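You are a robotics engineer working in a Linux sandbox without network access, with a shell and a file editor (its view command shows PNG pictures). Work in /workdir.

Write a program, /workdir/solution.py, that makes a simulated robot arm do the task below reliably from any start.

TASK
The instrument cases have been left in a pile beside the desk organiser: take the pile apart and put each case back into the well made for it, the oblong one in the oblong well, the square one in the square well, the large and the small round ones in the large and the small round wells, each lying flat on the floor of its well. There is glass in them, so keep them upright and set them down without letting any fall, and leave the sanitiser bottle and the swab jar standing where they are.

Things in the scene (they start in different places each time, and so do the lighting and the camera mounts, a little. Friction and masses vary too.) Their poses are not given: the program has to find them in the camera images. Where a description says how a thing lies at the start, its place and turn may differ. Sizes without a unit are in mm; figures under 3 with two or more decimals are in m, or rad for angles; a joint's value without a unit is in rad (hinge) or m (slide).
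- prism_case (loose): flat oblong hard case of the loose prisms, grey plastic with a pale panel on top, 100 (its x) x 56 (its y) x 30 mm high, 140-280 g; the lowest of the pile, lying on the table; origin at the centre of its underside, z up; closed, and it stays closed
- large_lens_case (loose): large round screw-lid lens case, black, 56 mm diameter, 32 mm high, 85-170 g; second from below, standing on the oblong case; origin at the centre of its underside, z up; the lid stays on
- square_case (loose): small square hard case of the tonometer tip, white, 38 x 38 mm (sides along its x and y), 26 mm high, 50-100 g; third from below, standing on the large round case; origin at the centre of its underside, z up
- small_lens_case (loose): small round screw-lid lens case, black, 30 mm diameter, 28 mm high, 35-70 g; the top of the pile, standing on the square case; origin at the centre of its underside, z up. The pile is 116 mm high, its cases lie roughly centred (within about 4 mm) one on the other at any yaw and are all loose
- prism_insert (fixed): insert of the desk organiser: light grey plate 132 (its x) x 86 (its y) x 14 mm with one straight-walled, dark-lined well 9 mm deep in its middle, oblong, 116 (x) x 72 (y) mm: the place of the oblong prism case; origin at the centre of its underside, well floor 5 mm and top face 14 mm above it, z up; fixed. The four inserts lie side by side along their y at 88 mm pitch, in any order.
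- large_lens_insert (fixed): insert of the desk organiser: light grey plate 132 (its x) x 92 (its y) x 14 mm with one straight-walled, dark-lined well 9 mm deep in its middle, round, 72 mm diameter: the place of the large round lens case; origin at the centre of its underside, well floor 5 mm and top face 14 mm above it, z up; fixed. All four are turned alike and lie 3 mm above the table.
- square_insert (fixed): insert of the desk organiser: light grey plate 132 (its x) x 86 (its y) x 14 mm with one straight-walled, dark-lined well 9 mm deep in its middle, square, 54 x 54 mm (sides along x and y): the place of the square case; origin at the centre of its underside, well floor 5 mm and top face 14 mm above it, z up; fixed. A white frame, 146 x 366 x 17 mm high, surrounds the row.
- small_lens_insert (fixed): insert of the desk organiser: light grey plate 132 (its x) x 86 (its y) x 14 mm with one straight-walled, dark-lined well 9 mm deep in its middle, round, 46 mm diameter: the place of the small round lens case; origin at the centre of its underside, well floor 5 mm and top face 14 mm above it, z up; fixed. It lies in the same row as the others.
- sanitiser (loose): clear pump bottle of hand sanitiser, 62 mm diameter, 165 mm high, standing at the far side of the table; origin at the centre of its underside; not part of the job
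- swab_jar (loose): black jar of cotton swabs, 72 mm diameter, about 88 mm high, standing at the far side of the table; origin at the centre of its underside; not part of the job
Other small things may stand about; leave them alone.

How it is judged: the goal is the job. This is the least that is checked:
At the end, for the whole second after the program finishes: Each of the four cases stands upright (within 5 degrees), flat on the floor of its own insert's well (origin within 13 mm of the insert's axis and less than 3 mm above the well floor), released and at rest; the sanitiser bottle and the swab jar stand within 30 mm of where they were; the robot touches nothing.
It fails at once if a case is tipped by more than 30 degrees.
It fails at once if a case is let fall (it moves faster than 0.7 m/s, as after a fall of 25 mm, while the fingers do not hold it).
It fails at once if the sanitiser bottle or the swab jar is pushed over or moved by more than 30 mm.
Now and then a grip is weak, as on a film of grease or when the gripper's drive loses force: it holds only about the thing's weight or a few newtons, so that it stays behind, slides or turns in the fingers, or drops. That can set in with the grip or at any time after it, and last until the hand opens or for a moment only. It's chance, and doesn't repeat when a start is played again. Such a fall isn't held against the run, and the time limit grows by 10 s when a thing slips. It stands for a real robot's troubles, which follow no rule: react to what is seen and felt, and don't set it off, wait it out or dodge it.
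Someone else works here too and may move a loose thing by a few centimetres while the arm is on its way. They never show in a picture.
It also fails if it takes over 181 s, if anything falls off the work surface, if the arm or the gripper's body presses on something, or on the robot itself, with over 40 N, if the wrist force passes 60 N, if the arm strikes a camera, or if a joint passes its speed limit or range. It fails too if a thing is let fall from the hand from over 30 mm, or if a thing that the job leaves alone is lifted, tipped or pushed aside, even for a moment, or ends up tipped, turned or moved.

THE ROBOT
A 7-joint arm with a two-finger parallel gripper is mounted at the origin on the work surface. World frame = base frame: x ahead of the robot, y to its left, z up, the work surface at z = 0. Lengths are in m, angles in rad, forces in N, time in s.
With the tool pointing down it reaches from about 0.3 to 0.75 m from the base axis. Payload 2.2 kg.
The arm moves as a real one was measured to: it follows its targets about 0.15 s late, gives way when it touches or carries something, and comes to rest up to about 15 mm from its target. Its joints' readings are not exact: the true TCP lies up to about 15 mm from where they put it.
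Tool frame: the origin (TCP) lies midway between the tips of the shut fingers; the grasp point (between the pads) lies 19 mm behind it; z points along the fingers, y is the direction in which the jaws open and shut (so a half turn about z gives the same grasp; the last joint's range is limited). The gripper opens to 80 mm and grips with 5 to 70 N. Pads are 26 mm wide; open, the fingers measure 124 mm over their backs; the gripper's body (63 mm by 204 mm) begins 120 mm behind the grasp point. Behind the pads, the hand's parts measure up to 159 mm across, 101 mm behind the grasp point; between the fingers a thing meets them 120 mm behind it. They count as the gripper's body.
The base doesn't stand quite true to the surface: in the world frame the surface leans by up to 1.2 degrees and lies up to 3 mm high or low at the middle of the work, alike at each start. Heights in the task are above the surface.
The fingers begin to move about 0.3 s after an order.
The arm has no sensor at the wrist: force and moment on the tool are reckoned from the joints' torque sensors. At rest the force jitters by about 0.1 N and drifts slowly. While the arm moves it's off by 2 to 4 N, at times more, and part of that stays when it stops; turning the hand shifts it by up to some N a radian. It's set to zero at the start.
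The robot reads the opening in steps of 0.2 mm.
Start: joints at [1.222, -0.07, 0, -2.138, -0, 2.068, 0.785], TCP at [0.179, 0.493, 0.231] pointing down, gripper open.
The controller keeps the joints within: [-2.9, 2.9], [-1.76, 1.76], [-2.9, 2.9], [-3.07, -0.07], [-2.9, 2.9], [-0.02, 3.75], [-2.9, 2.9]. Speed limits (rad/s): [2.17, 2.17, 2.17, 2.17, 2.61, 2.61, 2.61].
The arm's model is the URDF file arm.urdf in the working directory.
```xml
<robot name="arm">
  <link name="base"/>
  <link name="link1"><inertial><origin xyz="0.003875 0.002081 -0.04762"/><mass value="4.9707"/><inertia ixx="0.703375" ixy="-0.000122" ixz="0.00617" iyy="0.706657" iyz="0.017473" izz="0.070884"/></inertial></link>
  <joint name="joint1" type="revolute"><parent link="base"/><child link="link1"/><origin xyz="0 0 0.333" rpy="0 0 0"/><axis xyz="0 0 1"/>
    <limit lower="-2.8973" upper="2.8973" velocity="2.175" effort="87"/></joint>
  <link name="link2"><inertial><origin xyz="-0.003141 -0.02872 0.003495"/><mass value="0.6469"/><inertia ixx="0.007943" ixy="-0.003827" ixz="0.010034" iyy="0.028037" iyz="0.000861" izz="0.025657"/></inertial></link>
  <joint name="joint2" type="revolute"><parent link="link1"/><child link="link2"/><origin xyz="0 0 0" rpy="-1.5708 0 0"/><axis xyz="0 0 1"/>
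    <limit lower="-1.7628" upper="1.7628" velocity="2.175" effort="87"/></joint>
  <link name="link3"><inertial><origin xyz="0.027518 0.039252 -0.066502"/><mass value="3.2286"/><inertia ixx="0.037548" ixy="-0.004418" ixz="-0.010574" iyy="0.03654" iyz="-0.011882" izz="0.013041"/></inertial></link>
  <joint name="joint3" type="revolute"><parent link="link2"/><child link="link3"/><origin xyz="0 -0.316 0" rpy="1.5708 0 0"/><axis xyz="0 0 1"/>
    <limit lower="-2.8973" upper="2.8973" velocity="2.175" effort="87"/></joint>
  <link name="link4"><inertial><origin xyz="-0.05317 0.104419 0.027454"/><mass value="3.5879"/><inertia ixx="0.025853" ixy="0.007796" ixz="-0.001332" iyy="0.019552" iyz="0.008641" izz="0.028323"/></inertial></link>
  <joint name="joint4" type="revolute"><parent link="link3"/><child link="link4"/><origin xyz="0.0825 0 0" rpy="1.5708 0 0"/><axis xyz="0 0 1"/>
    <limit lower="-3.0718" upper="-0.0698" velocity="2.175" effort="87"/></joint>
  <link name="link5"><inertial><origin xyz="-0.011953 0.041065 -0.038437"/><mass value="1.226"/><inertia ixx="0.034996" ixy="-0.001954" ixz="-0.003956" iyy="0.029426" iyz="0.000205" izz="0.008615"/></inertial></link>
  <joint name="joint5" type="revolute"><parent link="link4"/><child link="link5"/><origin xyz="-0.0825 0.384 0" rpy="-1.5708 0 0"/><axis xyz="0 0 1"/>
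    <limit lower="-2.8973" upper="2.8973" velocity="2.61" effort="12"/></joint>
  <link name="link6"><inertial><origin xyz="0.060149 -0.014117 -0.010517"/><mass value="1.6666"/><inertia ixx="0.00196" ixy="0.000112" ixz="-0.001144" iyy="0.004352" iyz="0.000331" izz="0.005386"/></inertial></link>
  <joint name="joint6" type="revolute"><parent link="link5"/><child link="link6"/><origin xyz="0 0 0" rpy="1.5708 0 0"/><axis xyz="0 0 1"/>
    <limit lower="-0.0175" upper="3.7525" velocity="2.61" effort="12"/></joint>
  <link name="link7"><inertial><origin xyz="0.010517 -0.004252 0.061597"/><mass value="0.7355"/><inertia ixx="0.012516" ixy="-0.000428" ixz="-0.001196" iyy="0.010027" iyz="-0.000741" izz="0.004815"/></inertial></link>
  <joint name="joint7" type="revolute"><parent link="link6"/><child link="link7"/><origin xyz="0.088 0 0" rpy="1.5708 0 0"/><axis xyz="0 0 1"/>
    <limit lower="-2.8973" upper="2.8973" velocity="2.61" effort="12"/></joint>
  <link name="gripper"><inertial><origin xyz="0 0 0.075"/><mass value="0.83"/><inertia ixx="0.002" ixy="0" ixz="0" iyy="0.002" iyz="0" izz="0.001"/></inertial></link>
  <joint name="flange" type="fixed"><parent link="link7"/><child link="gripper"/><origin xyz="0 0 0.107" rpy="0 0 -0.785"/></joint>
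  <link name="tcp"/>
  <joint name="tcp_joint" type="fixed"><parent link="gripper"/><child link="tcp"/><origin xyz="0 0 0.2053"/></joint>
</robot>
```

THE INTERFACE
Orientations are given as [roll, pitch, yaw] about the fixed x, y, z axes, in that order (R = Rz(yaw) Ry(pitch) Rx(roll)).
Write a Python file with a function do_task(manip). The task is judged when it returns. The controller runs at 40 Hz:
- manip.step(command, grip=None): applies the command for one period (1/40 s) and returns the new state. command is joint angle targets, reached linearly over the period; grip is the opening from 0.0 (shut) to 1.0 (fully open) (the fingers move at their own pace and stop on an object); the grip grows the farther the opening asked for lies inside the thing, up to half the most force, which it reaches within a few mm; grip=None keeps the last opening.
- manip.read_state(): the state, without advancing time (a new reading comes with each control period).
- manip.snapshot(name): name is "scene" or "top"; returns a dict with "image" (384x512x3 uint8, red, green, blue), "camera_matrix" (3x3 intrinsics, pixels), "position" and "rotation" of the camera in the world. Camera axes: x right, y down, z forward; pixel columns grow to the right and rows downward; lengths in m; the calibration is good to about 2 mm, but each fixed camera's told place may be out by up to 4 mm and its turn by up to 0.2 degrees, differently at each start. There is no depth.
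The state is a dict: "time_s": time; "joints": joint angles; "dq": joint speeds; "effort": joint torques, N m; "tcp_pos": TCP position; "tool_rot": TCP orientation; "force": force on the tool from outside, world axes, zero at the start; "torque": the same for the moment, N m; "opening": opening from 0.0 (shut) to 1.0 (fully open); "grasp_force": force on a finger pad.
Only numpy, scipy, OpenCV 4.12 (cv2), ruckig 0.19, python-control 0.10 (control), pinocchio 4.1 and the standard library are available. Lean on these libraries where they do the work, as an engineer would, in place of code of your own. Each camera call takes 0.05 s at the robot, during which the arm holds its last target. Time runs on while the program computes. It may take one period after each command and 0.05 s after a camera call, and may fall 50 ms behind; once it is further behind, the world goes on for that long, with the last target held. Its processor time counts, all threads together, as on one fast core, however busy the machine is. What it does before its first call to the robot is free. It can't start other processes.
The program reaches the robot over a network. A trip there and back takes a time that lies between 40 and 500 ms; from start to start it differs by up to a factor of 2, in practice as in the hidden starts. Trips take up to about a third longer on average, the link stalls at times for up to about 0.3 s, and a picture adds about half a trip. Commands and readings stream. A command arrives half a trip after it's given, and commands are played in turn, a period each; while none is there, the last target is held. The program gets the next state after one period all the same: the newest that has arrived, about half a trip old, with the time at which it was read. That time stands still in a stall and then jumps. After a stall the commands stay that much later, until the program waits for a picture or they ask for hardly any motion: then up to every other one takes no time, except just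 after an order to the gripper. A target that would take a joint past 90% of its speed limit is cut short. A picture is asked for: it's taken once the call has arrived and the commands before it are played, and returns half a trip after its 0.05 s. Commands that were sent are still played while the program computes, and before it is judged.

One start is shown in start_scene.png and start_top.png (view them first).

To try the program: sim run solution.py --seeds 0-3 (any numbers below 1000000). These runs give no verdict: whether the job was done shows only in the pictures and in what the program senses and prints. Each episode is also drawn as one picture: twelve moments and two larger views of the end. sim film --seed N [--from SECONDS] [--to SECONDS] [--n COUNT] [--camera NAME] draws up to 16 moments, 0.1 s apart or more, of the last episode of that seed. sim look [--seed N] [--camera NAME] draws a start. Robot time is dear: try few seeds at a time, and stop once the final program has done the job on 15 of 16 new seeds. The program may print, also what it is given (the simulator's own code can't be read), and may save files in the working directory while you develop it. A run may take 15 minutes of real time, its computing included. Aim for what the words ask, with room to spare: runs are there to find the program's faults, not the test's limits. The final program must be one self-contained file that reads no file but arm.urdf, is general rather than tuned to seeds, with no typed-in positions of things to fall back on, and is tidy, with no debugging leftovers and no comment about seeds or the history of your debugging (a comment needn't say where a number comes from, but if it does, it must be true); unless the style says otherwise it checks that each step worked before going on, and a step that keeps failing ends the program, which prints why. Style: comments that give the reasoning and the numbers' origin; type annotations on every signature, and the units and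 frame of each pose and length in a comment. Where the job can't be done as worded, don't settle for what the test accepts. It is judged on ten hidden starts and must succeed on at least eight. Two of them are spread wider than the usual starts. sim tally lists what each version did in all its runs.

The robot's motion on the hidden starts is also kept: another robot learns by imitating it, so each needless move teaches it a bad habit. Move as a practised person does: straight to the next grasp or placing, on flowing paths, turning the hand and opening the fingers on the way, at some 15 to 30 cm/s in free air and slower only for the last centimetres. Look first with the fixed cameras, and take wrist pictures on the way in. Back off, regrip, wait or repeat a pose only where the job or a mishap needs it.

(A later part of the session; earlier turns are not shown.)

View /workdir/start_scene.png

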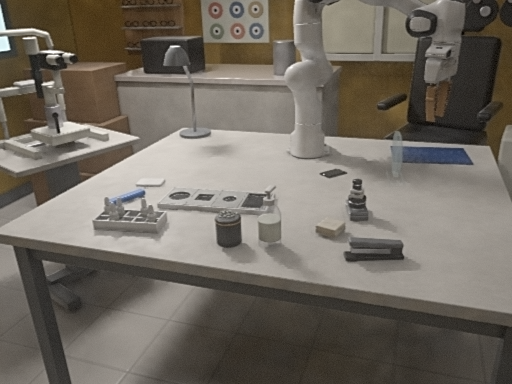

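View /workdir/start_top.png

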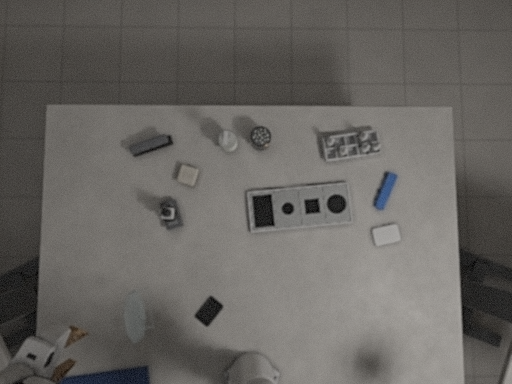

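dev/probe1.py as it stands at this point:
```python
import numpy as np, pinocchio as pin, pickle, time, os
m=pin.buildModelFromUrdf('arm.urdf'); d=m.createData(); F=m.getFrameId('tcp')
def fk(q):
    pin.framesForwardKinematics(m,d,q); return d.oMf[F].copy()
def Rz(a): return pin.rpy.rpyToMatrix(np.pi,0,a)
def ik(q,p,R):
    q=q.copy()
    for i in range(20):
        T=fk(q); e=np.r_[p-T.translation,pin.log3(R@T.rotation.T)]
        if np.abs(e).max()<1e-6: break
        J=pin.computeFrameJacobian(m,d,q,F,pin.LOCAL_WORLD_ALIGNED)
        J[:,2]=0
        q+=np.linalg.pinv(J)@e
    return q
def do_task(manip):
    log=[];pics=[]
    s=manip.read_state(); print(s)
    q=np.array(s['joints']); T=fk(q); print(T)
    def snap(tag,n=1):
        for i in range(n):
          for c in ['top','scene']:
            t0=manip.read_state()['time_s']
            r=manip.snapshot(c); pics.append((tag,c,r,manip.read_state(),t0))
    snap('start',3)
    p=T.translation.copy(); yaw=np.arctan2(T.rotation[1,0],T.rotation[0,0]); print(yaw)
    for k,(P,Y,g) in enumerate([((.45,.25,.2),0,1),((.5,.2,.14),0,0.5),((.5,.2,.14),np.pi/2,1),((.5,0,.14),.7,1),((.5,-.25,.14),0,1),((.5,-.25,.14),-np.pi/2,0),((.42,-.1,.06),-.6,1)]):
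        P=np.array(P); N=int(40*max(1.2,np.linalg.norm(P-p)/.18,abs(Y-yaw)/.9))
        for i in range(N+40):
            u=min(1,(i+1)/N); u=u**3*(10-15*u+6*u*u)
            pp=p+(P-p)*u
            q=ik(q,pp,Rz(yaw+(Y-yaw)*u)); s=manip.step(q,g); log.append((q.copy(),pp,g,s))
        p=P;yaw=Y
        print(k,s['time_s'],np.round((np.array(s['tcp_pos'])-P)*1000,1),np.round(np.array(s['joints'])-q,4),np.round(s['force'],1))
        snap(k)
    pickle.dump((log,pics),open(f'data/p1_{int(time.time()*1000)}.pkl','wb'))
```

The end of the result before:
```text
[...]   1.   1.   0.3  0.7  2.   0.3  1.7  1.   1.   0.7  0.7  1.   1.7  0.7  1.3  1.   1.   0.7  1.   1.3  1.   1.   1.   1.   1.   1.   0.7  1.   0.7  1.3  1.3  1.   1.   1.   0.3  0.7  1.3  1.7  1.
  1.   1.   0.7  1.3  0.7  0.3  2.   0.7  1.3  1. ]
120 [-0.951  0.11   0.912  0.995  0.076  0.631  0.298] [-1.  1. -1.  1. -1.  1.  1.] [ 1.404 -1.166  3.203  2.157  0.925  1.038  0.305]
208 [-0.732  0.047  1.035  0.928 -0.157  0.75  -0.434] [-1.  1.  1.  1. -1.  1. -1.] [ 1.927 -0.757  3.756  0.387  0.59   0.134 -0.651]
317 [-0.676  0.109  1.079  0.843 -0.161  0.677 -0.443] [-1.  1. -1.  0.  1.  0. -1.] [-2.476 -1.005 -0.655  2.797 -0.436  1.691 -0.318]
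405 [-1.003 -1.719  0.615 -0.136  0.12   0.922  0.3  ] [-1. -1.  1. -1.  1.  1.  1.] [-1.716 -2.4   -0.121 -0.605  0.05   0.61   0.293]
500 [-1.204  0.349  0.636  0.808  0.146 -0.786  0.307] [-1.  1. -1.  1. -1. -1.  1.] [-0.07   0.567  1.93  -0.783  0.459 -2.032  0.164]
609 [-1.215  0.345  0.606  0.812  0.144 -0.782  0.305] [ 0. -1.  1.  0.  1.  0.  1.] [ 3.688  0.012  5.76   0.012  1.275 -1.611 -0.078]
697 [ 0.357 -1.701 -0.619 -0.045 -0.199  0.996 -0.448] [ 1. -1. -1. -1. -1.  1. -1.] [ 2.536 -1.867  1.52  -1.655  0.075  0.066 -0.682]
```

```bash
cd /workdir; python -c "
import cv2,numpy as np
T=[(327,221),(214,197),(311,193),(187,231),(294,215),(201,177),(334,185),(223,226),(300,227),(225,189),(294,187),(320,239)]
S=[(202,177),(306,203),(210,190),(360,186),(228,188),(322,215),(172,192),(317,188),(230,186),(296,207),(222,188),(220,173)]
o=[]
for s in range(12):
  a=cv2.imread(f'looks/top_{s}.png');b=cv2.imread(f'looks/scene_{s}.png')
  c=lambda im,p:cv2.resize(im[p[1]-25:p[1]+25,p[0]-25:p[0]+25],None,fx=6,fy=6,interpolation=cv2.INTER_CUBIC)
  o.append(np.hstack([c(a,T[s]),c(b,S[s])]))
cv2.imwrite('/tmp/a.png',cv2.convertScaleAbs(np.vstack([np.hstack(o[i*3:i*3+3]) for i in range(4)]),alpha=1.25))"
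```

View /tmp/a.png

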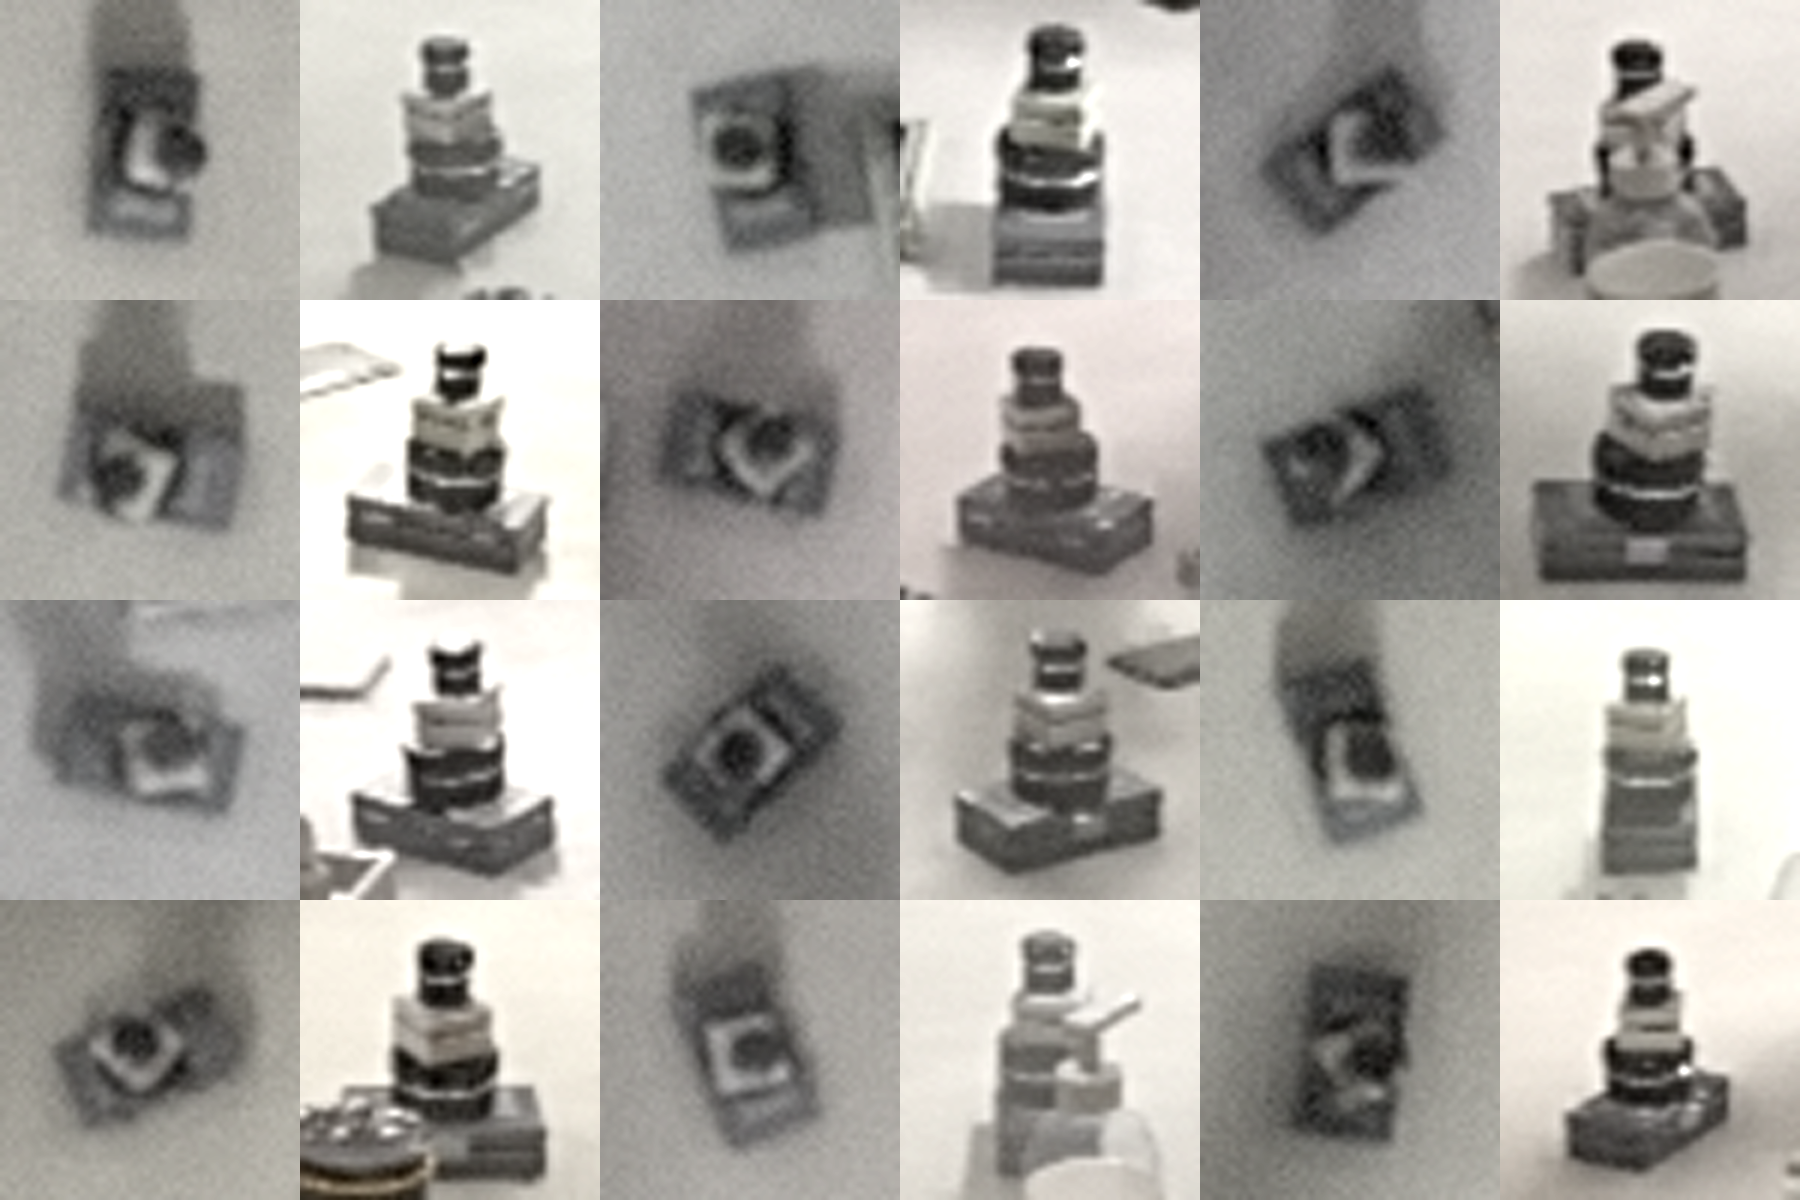

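```bash
cd /workdir; cat > dev/probe2.py <<'E'
import numpy as np, pinocchio as pin, pickle, time
exec(open('dev/probe1.py').read().split('def do_task')[0]) if False else None
E
python - <<'E'
head=open('/workdir/dev/probe1.py').read().split('def do_task')[0]
open('/workdir/dev/probe2.py','w').write(head+'''
def do_task(manip):
    log=[];pics=[]
    s=manip.read_state(); q=np.array(s['joints'])
    def snap(tag):
        for c in ['top','scene']:
            r=manip.snapshot(c); pics.append((tag,c,r,manip.read_state(),0))
    def go(Q,T,hold):
        nonlocal q
        N=int(T*40);q0=q.copy()
        for i in range(N+hold):
            u=min(1,(i+1)/N); u=u**3*(10-15*u+6*u*u)
            q=q0+(Q-q0)*u; s=manip.step(q,1.); log.append((q.copy(),len(pics),1,s))
    snap('start')
    rng=np.random.default_rng(1)
    for k in range(14):
        P=np.array([rng.uniform(.38,.68),[.3,.1,-.1,-.3,-.2,0,.2][k%7],rng.uniform(.17,.25)])
        q0=np.array([0,.2,rng.uniform(-.15,.15),-2,0,2.2,.8])
        Q=ik(q0,P,pin.rpy.rpyToMatrix(np.pi+rng.uniform(-.08,.08),rng.uniform(-.08,.08),rng.uniform(-.8,.8)))
        go(Q,max(1.3,np.abs(Q-q).max()*1.5),8)
        go(Q+rng.normal(0,.035,7)*[1,.6,1,.6,1.5,1.5,1.5],.8,18)
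        if k%2==0: snap(k)
    pickle.dump((log,pics),open(f'data/p2.pkl','wb'))
''')
E
sim run dev/probe2.py --seeds 3
```

```text
seed 3: ran (46.59 s)
  peaks (forces smoothed over 0.04 s; joint_speed as a share of its limit): {'wrist_N': 2.48, 'joint_speed': 0.55}
seed 3 drawn, picture: /workdir/pics/film_3_3.png
1 run
```

```bash
cd /workdir; cat > dev/id2.py <<'E'
import pinocchio as pin,pickle,glob,cv2,numpy as np
from scipy.signal import savgol_filter
from scipy.optimize import least_squares
np.set_printoptions(precision=3,suppress=True,linewidth=200)
m=pin.buildModelFromUrdf('arm.urdf'); d=m.createData(); F=m.getFrameId('gripper')
log,pics=pickle.load(open('data/p2.pkl','rb'))
Kq=np.diag([40,30,50,25,35,25,10.]);Kx=np.diag([400,400,400,15,15,15.])
segs=[]
for g in sorted(set(l[1] for l in log)):
    L=[l for l in log if l[1]==g]
    t=np.array([l[3]['time_s'] for l in L]); qc=np.array([l[0] for l in L]); q=np.array([l[3]['joints'] for l in L]); dq=np.array([l[3]['dq'] for l in L])
    tn=np.arange(len(t))*.025; off=np.max(t-tn); 
    tu,iu=np.unique(t,return_index=True); tt=np.arange(tu[0],tu[-1],.025)
    I=lambda a:np.array([np.interp(tt,tu,a[iu,j]) for j in range(7)]).T
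    q=I(q);dq=I(dq);ddq=savgol_filter(dq,5,2,deriv=1,delta=.025,axis=0)
    J=np.array([pin.computeFrameJacobian(m,d,x,F,pin.LOCAL_WORLD_ALIGNED).copy() for x in q])
    Ma=np.array([pin.rnea(m,d,x,v,a).copy()-pin.computeGeneralizedGravity(m,d,x) for x,v,a in zip(q,dq,ddq)])
    G=np.array([pin.computeGeneralizedGravity(m,d,x).copy() for x in q])
    segs.append((tt,tn+off,qc,q,dq,ddq,J,Ma,G)); print(g,len(t),np.diff(t).max())
def res(x,show=False):
    kq=x[:7];kx=np.repeat(x[7:9],3);dqq=x[9:16];dx=np.repeat(x[16:18],3);f=x[18:25];b=x[25:32];arm=x[32:39];al=x[39];fl=x[40:47];gb=x[47:54]
    out=[];W=[]
    for (tt,tc,qc,q,dq,ddq,J,Ma,G),dl in zip(segs,x[54:]):
        c=np.array([np.interp(tt,tc+dl,qc[:,j]) for j in range(7)]).T
        e=c-q
        tau=kq*e+np.einsum('nij,ni->nj',J,kx*np.einsum('nij,nj->ni',J,e)-dx*np.einsum('nij,nj->ni',J,dq))-dqq*dq
        r=tau-al*Ma-arm*ddq-b-(f+fl*abs(G))*np.sign(dq)-gb*G
        out.append(r);W.append(abs(dq)>.015)
    r=np.vstack(out);W=np.vstack(W)
    if show: print('rms',np.sqrt((r*r*W).sum(0)/W.sum(0)),W.sum(0)); return
    return np.r_[(r*W).ravel(),(x[7]-400)*1,x[40:54]*PR]
for PR in (1e4,10):
  x0=np.r_[40,30,50,25,35,25,10,400,15,4,6,5,5,3,2,1,37,2,np.ones(7)*.6,np.zeros(14),1,np.zeros(14),np.ones(len(segs))*.15]
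  r=least_squares(res,x0,loss='soft_l1',f_scale=.1,x_scale='jac');x=r.x
  for n,a in zip('kq kx dq dx f b arm al fl gb delay'.split(),np.split(x,[7,9,16,18,25,32,39,40,47,54])): print(n,a)
  res(x,True)
E
python dev/id2.py
```

```text
2 110 0.0416000000000003
4 220 0.10829999999999984
6 258 0.09999999999999964
8 252 0.041600000000002524
10 220 0.04159999999999897
12 234 0.041600000000002524
14 220 0.041700000000005844
16 149 0.04169999999999874
kq [16.721  7.569 23.523 11.691 16.573 14.12   1.914]
kx [399.897   7.594]
dq [2.452 2.36  2.603 2.825 1.498 1.239 0.305]
dx [17.675  0.867]
f [0.421 0.662 0.394 0.38  0.456 0.479 0.131]
b [-0.117 -0.563 -0.073  0.409  0.054  0.049 -0.034]
arm [0.05  0.073 0.071 0.014 0.007 0.011 0.   ]
al [0.488]
fl [ 0.  0.  0.  0.  0.  0. -0.]
gb [ 0.  0. -0.  0. -0. -0.  0.]
delay [0.196 0.193 0.195 0.197 0.193 0.2   0.195 0.197]
rms [0.312 0.084 0.254 0.07  0.056 0.045 0.05 ] [928 767 678 794 607 598 985]
kq [17.192 12.2   23.865 12.008 17.017 13.982  2.084]
kx [399.905   7.841]
dq [2.543 2.927 2.709 2.902 1.573 1.248 0.329]
dx [18.396  0.915]
f [0.431 0.489 0.397 0.33  0.467 0.477 0.138]
b [-0.117 -0.396 -0.075  0.072  0.057  0.053 -0.036]
arm [0.057 0.097 0.081 0.026 0.014 0.015 0.002]
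al [0.498]
fl [-0.     0.009  0.013  0.002  0.002  0.001 -0.   ]
gb [-0.     0.007 -0.022  0.015 -0.001 -0.001  0.   ]
delay [0.194 0.19  0.193 0.195 0.191 0.197 0.193 0.194]
rms [0.314 0.066 0.254 0.07  0.055 0.045 0.052] [928 767 678 794 607 598 985]
```

```bash
cd /workdir; python - <<'E'
s=open('dev/id2.py').read()
s=s.replace("(x[7]-400)*1,","(x[7]-750)*1,(x[39]-1)*1000,(x[8]-15)*100,").replace("10,400,15,4","10,750,15,4")
s+='''
out=[]
import cv2
kq=x[:7]
'''
s=s.replace("if show: print(","if show: np.save('/tmp/r.npy',np.c_[r*W,np.vstack([s[4] for s in segs])]); print(")
open('dev/id2.py','w').write(s)
E
python dev/id2.py; python -c "
import numpy as np;np.set_printoptions(precision=2,suppress=True,linewidth=200)
print(np.load('/tmp/r.npy')[100:600:6])"
```

```text
2 110 0.0416000000000003
4 220 0.10829999999999984
6 258 0.09999999999999964
8 252 0.041600000000002524
10 220 0.04159999999999897
12 234 0.041600000000002524
14 220 0.041700000000005844
16 149 0.04169999999999874
kq [32.873 13.011 45.789 23.252 32.259 26.282  4.861]
kx [749.915  15.   ]
dq [5.001 4.307 5.177 5.669 3.115 2.413 0.736]
dx [36.685  1.81 ]
f [0.825 1.238 0.772 0.726 0.886 0.908 0.276]
b [-0.203 -1.051 -0.127  0.778  0.108  0.099 -0.068]
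arm [0.088 0.071 0.158 0.067 0.041 0.041 0.014]
al [1.]
fl [-0.  0.  0.  0.  0.  0. -0.]
gb [-0.  0. -0.  0. -0. -0.  0.]
delay [0.191 0.187 0.19  0.191 0.188 0.195 0.189 0.191]
rms [0.6   0.159 0.486 0.134 0.104 0.085 0.103] [928 767 678 794 607 598 985]
kq [33.438 23.345 45.843 23.27  32.583 26.34   4.824]
kx [749.916  15.   ]
dq [5.076 5.602 5.261 5.696 3.167 2.441 0.736]
dx [37.095  1.818]
f [0.838 0.885 0.771 0.601 0.891 0.907 0.276]
b [-0.205 -0.725 -0.134 -0.362  0.108  0.105 -0.068]
arm [0.1   0.155 0.17  0.081 0.045 0.043 0.015]
al [1.]
fl [-0.     0.018  0.017  0.005  0.003  0.001 -0.   ]
gb [ 0.     0.013 -0.054  0.051 -0.001 -0.003  0.   ]
delay [0.19  0.186 0.189 0.19  0.187 0.194 0.189 0.19 ]
rms [0.604 0.124 0.487 0.133 0.103 0.085 0.102] [928 767 678 794 607 598 985]
[[ 0.   -0.    0.   ...  0.    0.01 -0.01]
 [-0.   -0.    0.   ...  0.    0.   -0.  ]
 [ 0.    0.    0.   ... -0.   -0.    0.  ]
 ...
 [ 0.    0.   -0.   ... -0.    0.   -0.  ]
 [-0.   -0.   -0.   ... -0.    0.   -0.  ]
 [-0.   -0.   -0.   ...  0.   -0.    0.  ]]
```

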